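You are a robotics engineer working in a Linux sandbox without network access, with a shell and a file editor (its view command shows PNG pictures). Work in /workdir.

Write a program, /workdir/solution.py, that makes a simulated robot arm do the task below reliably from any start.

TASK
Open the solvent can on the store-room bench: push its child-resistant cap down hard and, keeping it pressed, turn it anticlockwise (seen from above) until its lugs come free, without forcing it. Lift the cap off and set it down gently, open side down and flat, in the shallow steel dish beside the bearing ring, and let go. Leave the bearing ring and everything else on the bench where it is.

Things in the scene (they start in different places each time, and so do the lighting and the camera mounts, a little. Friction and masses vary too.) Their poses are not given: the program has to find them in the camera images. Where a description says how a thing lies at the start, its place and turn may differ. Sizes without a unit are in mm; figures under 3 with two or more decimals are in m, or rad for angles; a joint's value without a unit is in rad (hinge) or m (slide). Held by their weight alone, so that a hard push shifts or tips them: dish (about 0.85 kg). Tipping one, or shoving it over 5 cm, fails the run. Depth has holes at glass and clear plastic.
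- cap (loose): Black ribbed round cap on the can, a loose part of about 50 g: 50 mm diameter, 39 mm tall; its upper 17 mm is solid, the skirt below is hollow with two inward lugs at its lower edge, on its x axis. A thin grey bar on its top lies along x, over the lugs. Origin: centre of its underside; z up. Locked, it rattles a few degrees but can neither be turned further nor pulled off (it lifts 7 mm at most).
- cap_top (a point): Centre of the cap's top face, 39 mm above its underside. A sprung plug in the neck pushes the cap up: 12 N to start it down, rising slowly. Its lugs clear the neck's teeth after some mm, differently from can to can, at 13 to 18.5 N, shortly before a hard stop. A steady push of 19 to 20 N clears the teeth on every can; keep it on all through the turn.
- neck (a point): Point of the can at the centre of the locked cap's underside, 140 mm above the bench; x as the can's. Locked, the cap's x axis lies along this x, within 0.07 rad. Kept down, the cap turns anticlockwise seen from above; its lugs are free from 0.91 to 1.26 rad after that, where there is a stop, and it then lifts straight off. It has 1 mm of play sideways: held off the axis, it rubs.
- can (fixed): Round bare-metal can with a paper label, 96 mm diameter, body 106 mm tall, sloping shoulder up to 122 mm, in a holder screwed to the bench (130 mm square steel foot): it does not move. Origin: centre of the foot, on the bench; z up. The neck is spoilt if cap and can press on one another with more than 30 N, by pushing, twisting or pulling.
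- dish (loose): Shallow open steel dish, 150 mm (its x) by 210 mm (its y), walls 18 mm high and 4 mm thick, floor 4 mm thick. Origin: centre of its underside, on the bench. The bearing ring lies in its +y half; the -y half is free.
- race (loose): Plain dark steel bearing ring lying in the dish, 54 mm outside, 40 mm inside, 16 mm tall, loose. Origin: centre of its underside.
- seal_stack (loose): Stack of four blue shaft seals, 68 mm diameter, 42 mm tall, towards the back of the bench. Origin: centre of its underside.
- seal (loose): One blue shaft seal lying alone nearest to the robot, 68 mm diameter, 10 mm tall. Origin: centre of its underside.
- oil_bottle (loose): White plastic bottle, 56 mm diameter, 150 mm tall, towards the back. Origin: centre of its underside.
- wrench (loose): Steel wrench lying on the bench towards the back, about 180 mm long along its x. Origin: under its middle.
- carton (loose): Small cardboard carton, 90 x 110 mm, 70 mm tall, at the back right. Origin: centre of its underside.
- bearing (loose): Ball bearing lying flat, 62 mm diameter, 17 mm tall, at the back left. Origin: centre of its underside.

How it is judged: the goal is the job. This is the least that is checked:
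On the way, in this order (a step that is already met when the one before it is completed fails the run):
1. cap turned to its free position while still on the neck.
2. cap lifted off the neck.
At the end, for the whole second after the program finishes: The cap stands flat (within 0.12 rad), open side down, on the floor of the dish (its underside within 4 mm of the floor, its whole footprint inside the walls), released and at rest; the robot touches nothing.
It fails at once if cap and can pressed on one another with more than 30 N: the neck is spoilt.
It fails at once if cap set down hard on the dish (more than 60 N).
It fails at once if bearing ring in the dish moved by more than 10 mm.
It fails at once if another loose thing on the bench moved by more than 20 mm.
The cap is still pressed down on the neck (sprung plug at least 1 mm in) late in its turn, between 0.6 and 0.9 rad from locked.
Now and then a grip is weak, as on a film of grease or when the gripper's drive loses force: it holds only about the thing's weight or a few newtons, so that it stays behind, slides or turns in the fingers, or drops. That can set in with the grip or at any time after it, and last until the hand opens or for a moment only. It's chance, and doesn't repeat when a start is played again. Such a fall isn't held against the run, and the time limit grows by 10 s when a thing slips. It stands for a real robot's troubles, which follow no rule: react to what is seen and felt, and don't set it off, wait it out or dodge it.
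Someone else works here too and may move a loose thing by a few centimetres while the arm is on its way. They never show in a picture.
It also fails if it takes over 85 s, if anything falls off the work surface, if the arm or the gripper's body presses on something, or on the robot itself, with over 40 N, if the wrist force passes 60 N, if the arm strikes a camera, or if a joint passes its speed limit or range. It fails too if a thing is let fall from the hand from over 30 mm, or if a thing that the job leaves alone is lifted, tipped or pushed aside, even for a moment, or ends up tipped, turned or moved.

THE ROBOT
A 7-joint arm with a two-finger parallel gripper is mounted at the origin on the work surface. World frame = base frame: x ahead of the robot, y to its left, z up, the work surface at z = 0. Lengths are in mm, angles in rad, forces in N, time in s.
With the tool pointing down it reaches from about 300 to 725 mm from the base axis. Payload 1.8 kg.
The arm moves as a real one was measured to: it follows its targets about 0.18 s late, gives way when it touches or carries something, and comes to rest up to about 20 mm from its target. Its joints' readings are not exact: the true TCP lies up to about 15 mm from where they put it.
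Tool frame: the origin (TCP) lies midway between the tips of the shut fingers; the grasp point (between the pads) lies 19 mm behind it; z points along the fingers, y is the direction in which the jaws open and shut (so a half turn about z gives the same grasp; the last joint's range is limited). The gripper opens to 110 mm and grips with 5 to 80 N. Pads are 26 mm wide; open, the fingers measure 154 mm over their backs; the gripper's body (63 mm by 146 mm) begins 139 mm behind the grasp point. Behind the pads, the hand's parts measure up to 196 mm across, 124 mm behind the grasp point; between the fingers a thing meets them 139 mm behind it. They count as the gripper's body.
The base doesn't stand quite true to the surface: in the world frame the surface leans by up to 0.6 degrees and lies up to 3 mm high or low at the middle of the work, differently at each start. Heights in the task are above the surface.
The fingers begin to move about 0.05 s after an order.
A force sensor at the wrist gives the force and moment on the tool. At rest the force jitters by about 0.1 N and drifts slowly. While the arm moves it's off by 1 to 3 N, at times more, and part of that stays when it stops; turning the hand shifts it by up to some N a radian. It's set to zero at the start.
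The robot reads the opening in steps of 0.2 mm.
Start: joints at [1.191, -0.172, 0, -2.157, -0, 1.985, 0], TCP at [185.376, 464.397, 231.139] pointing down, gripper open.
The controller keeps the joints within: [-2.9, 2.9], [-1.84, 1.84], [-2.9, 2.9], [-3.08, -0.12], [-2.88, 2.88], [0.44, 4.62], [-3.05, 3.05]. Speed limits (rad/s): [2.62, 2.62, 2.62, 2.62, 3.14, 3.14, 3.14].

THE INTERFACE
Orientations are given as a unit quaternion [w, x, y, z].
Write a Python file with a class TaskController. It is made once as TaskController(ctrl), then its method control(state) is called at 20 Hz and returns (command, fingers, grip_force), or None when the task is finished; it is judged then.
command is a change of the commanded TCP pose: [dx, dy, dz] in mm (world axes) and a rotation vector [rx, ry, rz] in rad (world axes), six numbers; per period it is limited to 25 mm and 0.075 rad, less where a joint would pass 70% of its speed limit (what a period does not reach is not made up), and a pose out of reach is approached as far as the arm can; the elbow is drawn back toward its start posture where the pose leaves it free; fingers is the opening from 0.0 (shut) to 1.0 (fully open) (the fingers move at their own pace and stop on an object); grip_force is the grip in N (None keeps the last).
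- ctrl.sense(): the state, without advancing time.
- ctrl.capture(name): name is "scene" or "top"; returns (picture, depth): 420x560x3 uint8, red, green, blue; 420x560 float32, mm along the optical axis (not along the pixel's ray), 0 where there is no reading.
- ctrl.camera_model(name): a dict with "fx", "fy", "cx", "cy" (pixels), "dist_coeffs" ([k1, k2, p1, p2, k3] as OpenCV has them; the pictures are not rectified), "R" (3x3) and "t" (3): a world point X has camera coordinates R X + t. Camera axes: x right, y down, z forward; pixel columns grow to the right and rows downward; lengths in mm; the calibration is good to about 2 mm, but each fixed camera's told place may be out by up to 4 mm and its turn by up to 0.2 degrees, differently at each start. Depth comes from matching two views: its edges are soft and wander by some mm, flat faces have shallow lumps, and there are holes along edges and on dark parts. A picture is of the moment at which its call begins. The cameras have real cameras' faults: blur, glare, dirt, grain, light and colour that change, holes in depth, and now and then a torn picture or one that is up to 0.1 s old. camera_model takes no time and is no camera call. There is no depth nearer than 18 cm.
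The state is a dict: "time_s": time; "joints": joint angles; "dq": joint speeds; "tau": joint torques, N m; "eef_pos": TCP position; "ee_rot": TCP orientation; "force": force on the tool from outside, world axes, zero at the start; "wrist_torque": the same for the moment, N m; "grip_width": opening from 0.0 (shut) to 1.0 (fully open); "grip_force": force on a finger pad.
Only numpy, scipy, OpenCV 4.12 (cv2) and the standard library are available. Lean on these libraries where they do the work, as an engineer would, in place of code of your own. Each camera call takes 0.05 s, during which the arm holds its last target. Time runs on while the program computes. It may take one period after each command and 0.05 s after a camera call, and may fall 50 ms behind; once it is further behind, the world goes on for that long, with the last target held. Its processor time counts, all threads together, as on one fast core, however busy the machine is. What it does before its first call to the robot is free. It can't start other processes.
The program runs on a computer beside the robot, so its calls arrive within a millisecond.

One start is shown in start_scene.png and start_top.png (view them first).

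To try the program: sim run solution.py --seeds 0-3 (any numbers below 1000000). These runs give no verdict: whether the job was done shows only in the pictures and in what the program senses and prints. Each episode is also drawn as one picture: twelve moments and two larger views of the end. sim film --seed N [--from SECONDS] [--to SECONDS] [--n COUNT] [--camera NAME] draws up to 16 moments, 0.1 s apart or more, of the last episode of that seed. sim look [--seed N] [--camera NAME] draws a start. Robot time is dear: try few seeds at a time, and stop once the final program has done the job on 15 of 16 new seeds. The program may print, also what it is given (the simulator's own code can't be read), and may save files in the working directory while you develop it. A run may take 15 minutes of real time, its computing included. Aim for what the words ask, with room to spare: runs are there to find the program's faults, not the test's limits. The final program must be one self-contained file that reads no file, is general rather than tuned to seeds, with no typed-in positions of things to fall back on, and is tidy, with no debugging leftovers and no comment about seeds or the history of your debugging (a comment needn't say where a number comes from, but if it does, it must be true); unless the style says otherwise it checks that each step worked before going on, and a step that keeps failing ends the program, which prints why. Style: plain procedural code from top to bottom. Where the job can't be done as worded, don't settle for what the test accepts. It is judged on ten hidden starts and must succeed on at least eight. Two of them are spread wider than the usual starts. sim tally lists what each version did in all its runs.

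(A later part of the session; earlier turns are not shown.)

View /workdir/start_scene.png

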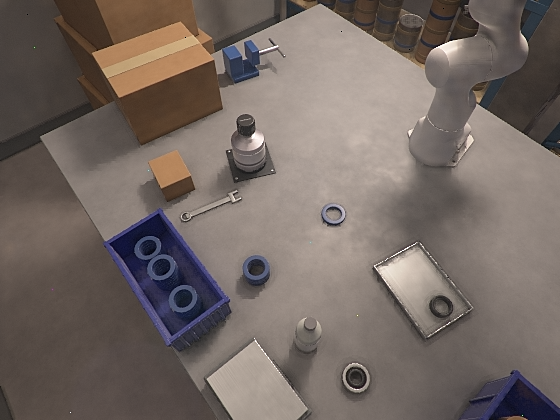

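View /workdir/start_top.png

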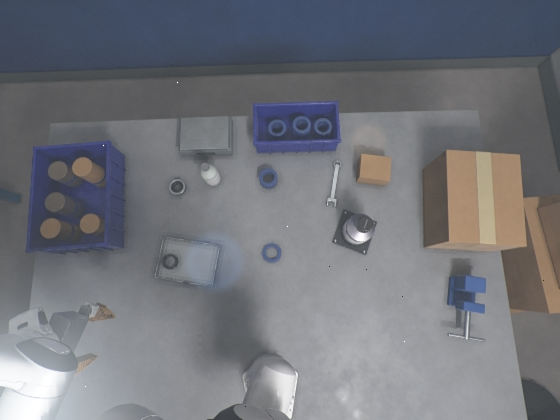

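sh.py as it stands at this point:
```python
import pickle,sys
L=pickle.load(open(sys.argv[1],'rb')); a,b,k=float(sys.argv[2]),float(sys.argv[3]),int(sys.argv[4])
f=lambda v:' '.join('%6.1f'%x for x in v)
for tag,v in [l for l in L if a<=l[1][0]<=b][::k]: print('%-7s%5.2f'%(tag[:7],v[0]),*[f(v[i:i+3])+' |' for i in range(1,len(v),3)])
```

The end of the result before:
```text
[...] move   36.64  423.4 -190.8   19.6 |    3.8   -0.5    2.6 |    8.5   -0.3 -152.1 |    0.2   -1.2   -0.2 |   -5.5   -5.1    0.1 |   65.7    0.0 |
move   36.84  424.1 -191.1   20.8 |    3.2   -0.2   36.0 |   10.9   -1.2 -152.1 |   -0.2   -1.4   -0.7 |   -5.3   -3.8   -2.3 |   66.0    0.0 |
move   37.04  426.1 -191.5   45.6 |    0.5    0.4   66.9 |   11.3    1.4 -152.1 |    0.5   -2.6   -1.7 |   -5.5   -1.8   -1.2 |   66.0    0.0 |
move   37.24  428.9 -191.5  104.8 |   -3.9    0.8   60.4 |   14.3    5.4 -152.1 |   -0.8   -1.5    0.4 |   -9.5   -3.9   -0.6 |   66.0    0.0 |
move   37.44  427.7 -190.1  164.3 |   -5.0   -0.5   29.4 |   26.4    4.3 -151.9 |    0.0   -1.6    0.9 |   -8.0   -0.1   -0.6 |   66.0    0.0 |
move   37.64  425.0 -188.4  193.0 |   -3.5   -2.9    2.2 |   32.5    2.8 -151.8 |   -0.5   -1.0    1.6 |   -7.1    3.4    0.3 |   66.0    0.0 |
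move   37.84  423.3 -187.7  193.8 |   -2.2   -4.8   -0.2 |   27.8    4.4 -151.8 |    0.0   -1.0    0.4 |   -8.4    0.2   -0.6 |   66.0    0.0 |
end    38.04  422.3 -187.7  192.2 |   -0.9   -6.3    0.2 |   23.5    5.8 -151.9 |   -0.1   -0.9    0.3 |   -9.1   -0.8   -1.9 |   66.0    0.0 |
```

View /workdir/pics/film_11_0.png

```bash
cd /workdir; python3 sh.py data/l24741.pkl 6 28 6; cat > v3.py <<'E'
import pickle,sys,numpy as np,cv2
rows=[]
for k in sys.argv[1:]:
    shots,m=pickle.load(open(f'data/i{k}.pkl','rb'))
    last=[s for i,s in enumerate(shots) if i==len(shots)-1 or shots[i+1][1]!=s[1]][2:]
    ims=[cv2.putText(s[2][0][...,::-1].copy(),'%.1f'%s[0],(5,20),0,.7,(0,255,255),2) for s in last]
    while len(ims)%4: ims.append(ims[0]*0)
    rows+=[np.hstack(ims[i:i+4]) for i in range(0,len(ims),4)]
cv2.imwrite('a.png',np.vstack(rows[:4]))
E
python3 v3.py 47016 24741
```

View /workdir/a.png

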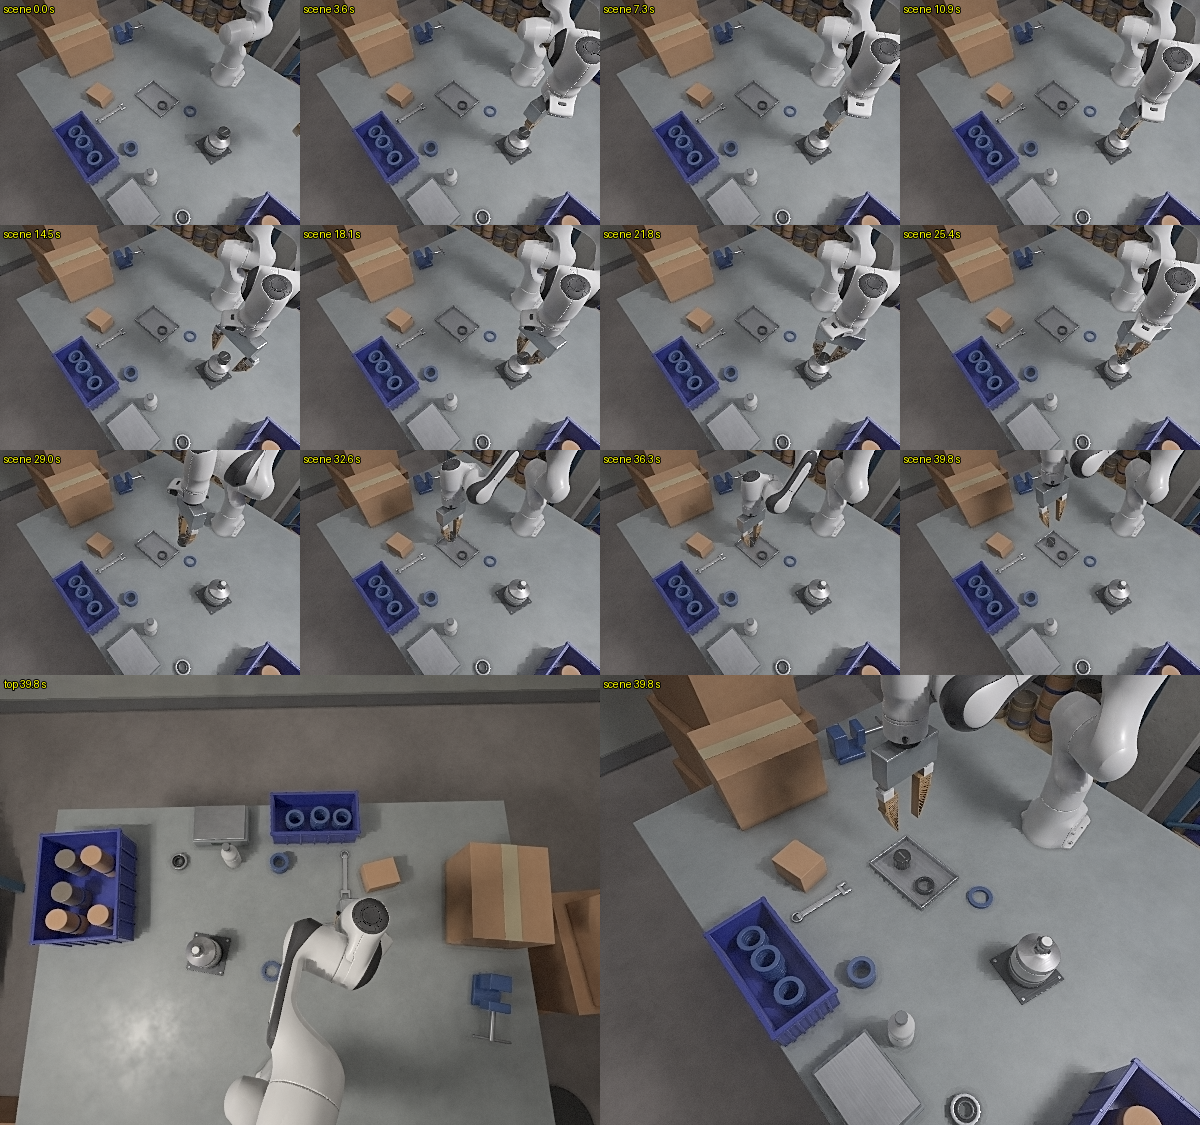

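```text
lower_u 6.03  439.8 -152.1  193.2 |    4.8   -0.4   -5.3 |   -4.5   -2.1   53.9 |   -0.3   -0.4    0.4 |   -5.1    1.9    0.2 |    0.5    0.0 |
lower_u 6.33  440.3 -152.5  187.8 |    4.5   -0.1   -5.2 |   -5.0   -2.4   53.9 |   -0.5    0.2   -0.2 |   -3.1    2.4   -0.0 |    0.5    0.0 |
lower_u 6.63  440.6 -152.3  183.3 |    4.1   -0.4   -6.1 |   -4.8   -1.9   53.9 |   -1.0    0.3    3.4 |    6.4   37.9   -0.4 |    0.5    1.6 |
move    6.93  440.6 -152.5  183.6 |    2.5    1.3    0.7 |   -3.4   -2.3   53.9 |   -0.8    0.1    1.7 |   -0.4   22.0    0.6 |    0.5    0.8 |
move    7.23  440.8 -152.2  184.1 |    1.4    1.8    2.9 |   -2.2   -1.4   53.9 |   -0.1   -0.2   -0.0 |   -3.1    2.2   -1.2 |    0.5    0.0 |
move    7.53  441.1 -151.7  184.6 |   -0.1    1.9    5.8 |   -1.3   -1.0   54.0 |   -0.3   -0.1   -0.1 |   -3.1    3.0    0.4 |    0.5    0.0 |
move    7.83  441.4 -151.8  185.7 |   -1.8    2.5    7.9 |    1.0   -1.2   54.0 |   -0.5    0.1    0.2 |   -3.8    4.7   -0.2 |    0.5    0.0 |
move    8.13  442.4 -152.0  189.0 |   -4.6    3.4    7.4 |    8.0   -2.5   54.0 |   -0.1    0.1    0.0 |   -2.9    4.5    0.4 |    0.5    0.0 |
rest    8.43  441.7 -151.7  190.9 |   -4.7    3.3    5.9 |    8.8   -2.3   54.0 |   -0.2    0.2   -0.0 |   -2.6    6.1    0.4 |   45.8    0.0 |
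move    8.73  441.6 -151.6  191.1 |   -5.2    3.4   -1.1 |    8.8   -2.2   54.0 |   -0.1   -0.1   -0.1 |   -3.7    5.9   -0.2 |  109.8    0.0 |
move    9.03  434.4 -149.0  182.7 |    1.4    0.9  -15.4 |   -5.2    3.4   54.0 |   -0.2   -0.4   -0.0 |   -2.9    5.5   -0.4 |  110.0    0.0 |
move    9.33  432.0 -148.4  164.2 |    6.6   -1.4   -4.2 |   -7.7    3.5   54.1 |   -0.4   -0.1   -0.2 |   -4.6    3.5   -0.1 |  110.0    0.0 |
move    9.63  435.1 -150.1  160.0 |    6.8   -0.9   -1.4 |   -3.4    1.2   54.0 |   -0.2    0.0   -0.0 |   -4.3    2.9    0.7 |  110.0    0.0 |
rest    9.93  437.0 -150.4  159.7 |    6.7   -0.9   -1.4 |    0.9   -0.1   54.0 |   -0.1    0.2    0.0 |   -3.6    3.4   -0.9 |  110.0    0.0 |
close_g10.23  437.3 -150.3  159.1 |    6.3   -1.0   -0.8 |    0.9   -0.2   54.0 |   -0.3   -0.1    0.2 |   -2.0    5.0   -2.1 |  107.5    0.0 |
close_g10.53  437.3 -150.5  159.1 |    6.4   -1.0   -0.8 |    1.0   -0.3   54.0 |   -0.1   -0.2   -0.1 |   -4.4    3.4   -0.0 |   84.1    0.0 |
close_g10.83  438.8 -152.4  159.6 |    5.2    0.3   -1.4 |    6.5   -2.8   53.9 |    0.2   -0.9    0.5 |  -42.0  -16.0   -1.1 |   71.2    0.6 |
close_g11.13  441.3 -156.6  160.6 |    4.0    2.0   -2.3 |   16.5   -6.8   53.8 |    1.3   -2.3    0.8 |  -83.3  -42.8    1.1 |   59.0    1.3 |
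close_g11.43  443.5 -160.9  160.9 |    4.4    2.5   -2.6 |   22.7   -9.5   53.8 |   -0.1   -1.0    2.6 |  -30.3   -2.3   -0.7 |   48.5    9.9 |
open_ge11.73  443.7 -160.9  160.8 |    4.3    1.3   -2.6 |   22.5   -9.8   53.9 |   -0.0   -0.7    1.8 |  -22.8    6.6   -0.9 |   49.8    1.8 |
open_ge12.03  442.7 -158.9  156.6 |    5.2   -0.7    1.7 |   14.5   -5.1   54.0 |    0.3   -0.2    0.1 |   -2.1    6.4   -1.6 |   80.4    0.0 |
move   12.33  442.5 -158.8  156.0 |    5.5   -0.8    2.3 |   13.3   -4.7   54.0 |   -0.1   -0.3    0.2 |   -2.7    6.2   -0.3 |  109.8    0.0 |
move   12.63  442.3 -159.3  156.0 |    5.8   -0.4    2.6 |   15.3    0.6   50.7 |   -0.3   -0.1    0.6 |   -5.3    6.2    1.0 |  110.0    0.0 |
move   12.93  442.2 -159.7  156.1 |    6.4    0.1    3.4 |   14.1   -3.3   27.9 |    0.5    0.2    0.7 |   -1.7    7.7    1.2 |  110.0    0.0 |
move   13.23  443.4 -159.5  157.1 |    5.6   -0.5    3.6 |   14.0   -9.9   -8.2 |    0.8    0.1    0.2 |    2.1    5.4    0.6 |  110.0    0.0 |
move   13.53  444.9 -161.1  158.7 |    3.8    0.7    2.8 |   16.4  -12.2  -48.0 |   -0.9    0.3   -0.1 |    0.6    1.5    0.2 |  110.0    0.0 |
move   13.83  444.2 -161.6  159.0 |    3.7    1.5    2.7 |   10.3   -6.7  -81.6 |    0.1   -0.1   -0.6 |   -0.1   -0.4   -0.2 |  110.0    0.0 |
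move   14.13  443.8 -161.5  159.1 |    3.9    1.9    2.8 |    5.0   -0.8 -100.7 |   -0.6    0.4    0.0 |   -2.1   -3.1   -0.7 |  110.0    0.0 |
rest   14.43  443.7 -161.3  159.2 |    4.0    1.9    2.8 |    1.8    1.0 -104.4 |   -0.7    0.5   -0.2 |   -1.4   -3.8   -0.8 |  110.0    0.0 |
close_g14.73  443.7 -161.3  159.2 |    4.0    1.8    2.8 |    1.4    1.2 -104.7 |   -0.8    0.6   -0.0 |   -2.3   -3.9   -0.9 |  104.0    0.0 |
close_g15.03  443.8 -161.3  159.2 |    4.1    2.0    2.8 |    1.4    1.2 -104.7 |   -0.6    0.4    0.1 |   -3.0   -4.1   -2.2 |   81.4    0.0 |
close_g15.33  444.0 -161.4  159.2 |    4.1    2.0    2.8 |    1.5    1.2 -104.8 |   -0.6    0.4   -0.2 |   -2.5   -4.4   -0.0 |   69.2    0.0 |
close_g15.63  444.0 -161.8  159.2 |    4.3    2.3    2.8 |    1.4    1.5 -104.9 |   -0.8    0.1   -0.3 |   -4.9    0.7   -1.6 |   57.0    0.1 |
close_g15.93  441.3 -163.5  159.2 |    5.7    2.9    2.9 |   -3.8    5.0 -105.5 |   -1.5   -0.1    0.1 |  -19.9   23.9   -0.2 |   47.8   10.0 |
rest   16.23  441.2 -163.5  159.2 |    5.1    2.4    2.9 |   -3.8    5.8 -105.5 |   -1.4   -0.2   -0.2 |  -24.0   23.0    1.0 |   46.3   65.0 |
push_an16.53  441.2 -163.5  159.1 |    4.7    2.0   -1.0 |   -3.6    6.5 -105.6 |   -1.5    0.1    0.6 |  -16.1   27.3    1.3 |   46.3   65.0 |
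push_an16.83  441.1 -163.5  159.0 |    3.5    1.8   -8.7 |   -3.6    7.3 -105.6 |   -2.3    0.5    4.3 |    5.0   54.2    1.2 |   46.3   65.0 |
push_an17.13  441.1 -163.5  158.9 |    1.4    2.1  -16.4 |   -3.5    7.9 -105.6 |   -3.1    0.9    8.2 |   19.9   79.3    3.6 |   46.3   65.0 |
push_an17.43  441.0 -163.5  158.8 |   -0.9    2.8  -24.0 |   -3.5    8.5 -105.6 |   -2.7    1.0   12.0 |   23.4   70.7    2.6 |   46.3   65.0 |
push_an17.73  441.0 -163.4  155.7 |   -3.1    3.6  -27.8 |    0.4    7.3 -105.6 |   -2.4    1.3   14.3 |   25.6   77.5    3.5 |   46.3   65.0 |
push_an18.03  441.0 -163.3  153.0 |   -5.2    4.5  -29.5 |    3.9    6.2 -105.6 |   -2.6    1.1   16.5 |   26.4   85.7    2.2 |   46.3   65.0 |
push_an18.33  441.0 -163.3  151.2 |   -7.4    5.2  -30.3 |    6.4    5.6 -105.6 |   -2.6    0.9   19.1 |   27.9   95.4    1.8 |   46.3   65.0 |
push_an18.63  440.9 -163.2  151.2 |  -10.3    6.1  -30.1 |    6.7    5.8 -105.6 |   -2.6    1.1   19.9 |   26.0   95.3    1.4 |   46.3   65.0 |
push_an18.93  440.9 -163.1  151.2 |  -12.4    6.3  -30.3 |    9.9    5.0 -105.6 |   -2.4   -0.5   19.7 |  -18.7   83.3   -0.3 |   46.3   65.0 |
push_an19.23  440.5 -163.0  151.3 |  -13.9    5.3  -30.9 |   12.6    5.5  -99.3 |   -1.6   -0.4   19.4 |   -4.8   65.0   -4.4 |   46.3   65.0 |
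push_an19.53  440.1 -163.1  151.3 |  -14.9    4.7  -31.3 |   14.3    7.0  -86.7 |   -1.8   -0.5   19.6 |   -6.1   61.2   -3.2 |   46.3   65.0 |
push_an19.83  439.5 -163.1  151.3 |  -15.8    3.6  -31.5 |   15.0    8.6  -73.4 |   -1.4   -0.1   19.7 |   -0.7   53.7   -3.0 |   46.3   65.0 |
push_an20.13  439.1 -163.1  151.4 |  -16.7    3.2  -31.7 |   15.2    7.8  -59.9 |   -1.9    0.4   20.1 |    4.9   46.1   -2.7 |   46.3   65.0 |
push_an20.43  438.8 -163.3  151.4 |  -17.1    3.3  -31.8 |   15.6    5.3  -46.4 |   -0.9    0.4   19.1 |    2.0   35.4   -3.3 |   46.3   65.0 |
push_an20.73  438.4 -163.5  151.4 |  -17.4    3.0  -32.0 |   15.3    2.9  -32.9 |   -1.2   -0.0   20.0 |    5.2   39.3   -3.7 |   46.3   65.0 |
push_an21.03  438.2 -163.9  151.4 |  -17.7    2.6  -32.1 |   15.4    0.8  -19.4 |   -1.0    0.2   19.7 |    8.3   32.0   -3.4 |   46.3   65.0 |
push_an21.33  438.1 -164.3  151.4 |  -18.0    2.8  -32.5 |   15.8   -1.4   -6.4 |   -0.8    0.3   20.1 |    9.6   31.4   -3.4 |   46.3   65.0 |
job    21.63  438.0 -164.4  151.4 |  -18.2    2.6  -32.4 |   16.4   -3.1    1.8 |   -0.6    0.0   20.0 |   10.3   29.4   -2.4 |   46.3   65.0 |
job    21.93  438.1 -164.5  151.8 |  -18.0    2.4  -20.7 |   17.1   -3.6    4.4 |   -0.8    0.2   16.0 |    8.6   26.9   -0.8 |   46.3   65.0 |
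job    22.23  438.2 -164.5  156.0 |  -18.4    2.2  -13.0 |   22.1   -5.3    4.8 |    0.2   -0.4   13.1 |   -9.3    3.7   -2.3 |   46.3   65.0 |
job    22.53  437.7 -164.4  159.2 |  -15.6    0.5   -4.2 |   24.5   -6.2    4.9 |    2.4   -1.2    6.1 |  -48.0  -90.0   -2.6 |   46.3   65.0 |
job    22.83  436.9 -164.9  159.6 |  -10.7   -1.9    4.9 |   21.6   -7.4    5.2 |    3.6   -2.6   -1.6 |  -93.3 -126.9   -3.3 |   46.3   65.0 |
job    23.13  436.8 -165.2  164.0 |   -5.8   -4.3    5.9 |   16.0   -5.5    5.3 |    2.1   -1.4   -1.6 |  -47.2  -88.8   -1.3 |   46.3   65.0 |
job    23.43  435.2 -165.3  169.2 |   -1.3   -5.8    6.8 |    4.6   -1.4    5.3 |   -0.3    0.2   -0.3 |   -4.9   -0.3    0.5 |   46.3   65.0 |
job    23.73  433.3 -165.4  173.5 |    0.9   -6.3    8.7 |   -5.5    2.3    5.3 |   -0.6   -0.0   -0.7 |   -3.5    0.9    0.1 |   46.3   65.0 |
job    24.03  434.3 -166.4  178.7 |    0.4   -5.6    9.8 |   -7.2    2.8    5.3 |   -0.0    0.1   -0.5 |   -2.5    0.2    0.4 |   46.3   65.0 |
job    24.33  435.4 -167.4  184.2 |   -0.2   -5.0   10.8 |   -8.8    3.2    5.3 |   -0.2   -0.5   -0.4 |   -3.4   -0.4   -0.1 |   46.3   65.0 |
job    24.63  436.6 -168.4  189.8 |   -0.8   -4.6   11.3 |  -10.3    3.2    5.3 |   -0.5    0.1   -0.8 |   -3.8   -0.2   -0.1 |   46.3   65.0 |
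job    24.93  437.7 -169.1  195.4 |   -1.3   -4.1   12.0 |  -11.6    3.1    5.4 |   -0.2    0.1   -0.6 |   -3.0   -0.9    0.1 |   46.3   65.0 |
move   25.23  438.9 -169.8  201.0 |   -1.5   -2.6   14.1 |  -12.8    2.9    5.4 |   -0.3   -0.1   -0.3 |   -3.8   -1.0   -0.6 |   46.3   65.0 |
move   25.53  440.6 -167.4  212.6 |   -1.4    0.4   16.5 |  -17.1    2.5    6.0 |   -0.1   -0.3   -1.0 |   -3.2   -2.2    0.2 |   46.3   65.0 |
move   25.83  442.2 -165.3  221.6 |   -2.0    6.0    7.2 |  -12.1   -0.7    6.6 |   -0.4   -0.3   -0.1 |   -5.3   -0.6   -0.7 |   46.3   65.0 |
move   26.13  446.8 -148.4  221.5 |    2.0   43.5    6.1 |  -17.4   -6.4   12.7 |   -0.8   -2.0   -0.9 |  -20.2    3.0   -1.0 |   46.3   65.0 |
move   26.43  462.6  -72.5  222.0 |   -0.7   65.2    3.9 |  -16.8   -8.1   35.8 |   -0.2   -1.0   -1.7 |   -9.8   -5.6   -1.2 |   46.3   65.0 |
move   26.73  466.5   38.4  220.9 |   12.4   66.2    3.1 |  -16.0   -7.9   69.7 |   -1.7   -0.3    0.7 |    0.7   -0.2   -1.1 |   46.3   65.0 |
move   27.03  473.9  145.2  222.9 |   24.9   62.1   -0.9 |    1.5   -8.0  105.5 |   -0.9    1.7    1.0 |   -2.1    5.1   -0.4 |   46.3   65.0 |
move   27.33  492.1  240.3  218.8 |   21.2   36.9    1.0 |   -1.8   18.6  134.8 |    0.5    0.9   -0.2 |    0.1    0.1   -0.8 |   46.3   65.0 |
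move   27.63  509.0  293.3  213.1 |   10.7    1.3    8.2 |   -1.5   19.3  151.5 |    0.6    1.0   -1.1 |    2.3   -4.0    0.9 |   46.3   65.0 |
move   27.93  515.8  297.6  215.8 |    5.5   -5.9   -2.7 |   -5.6   11.7  154.2 |    0.4    0.2    0.1 |  -10.4   -4.3   -1.6 |   46.3   65.0 |
```

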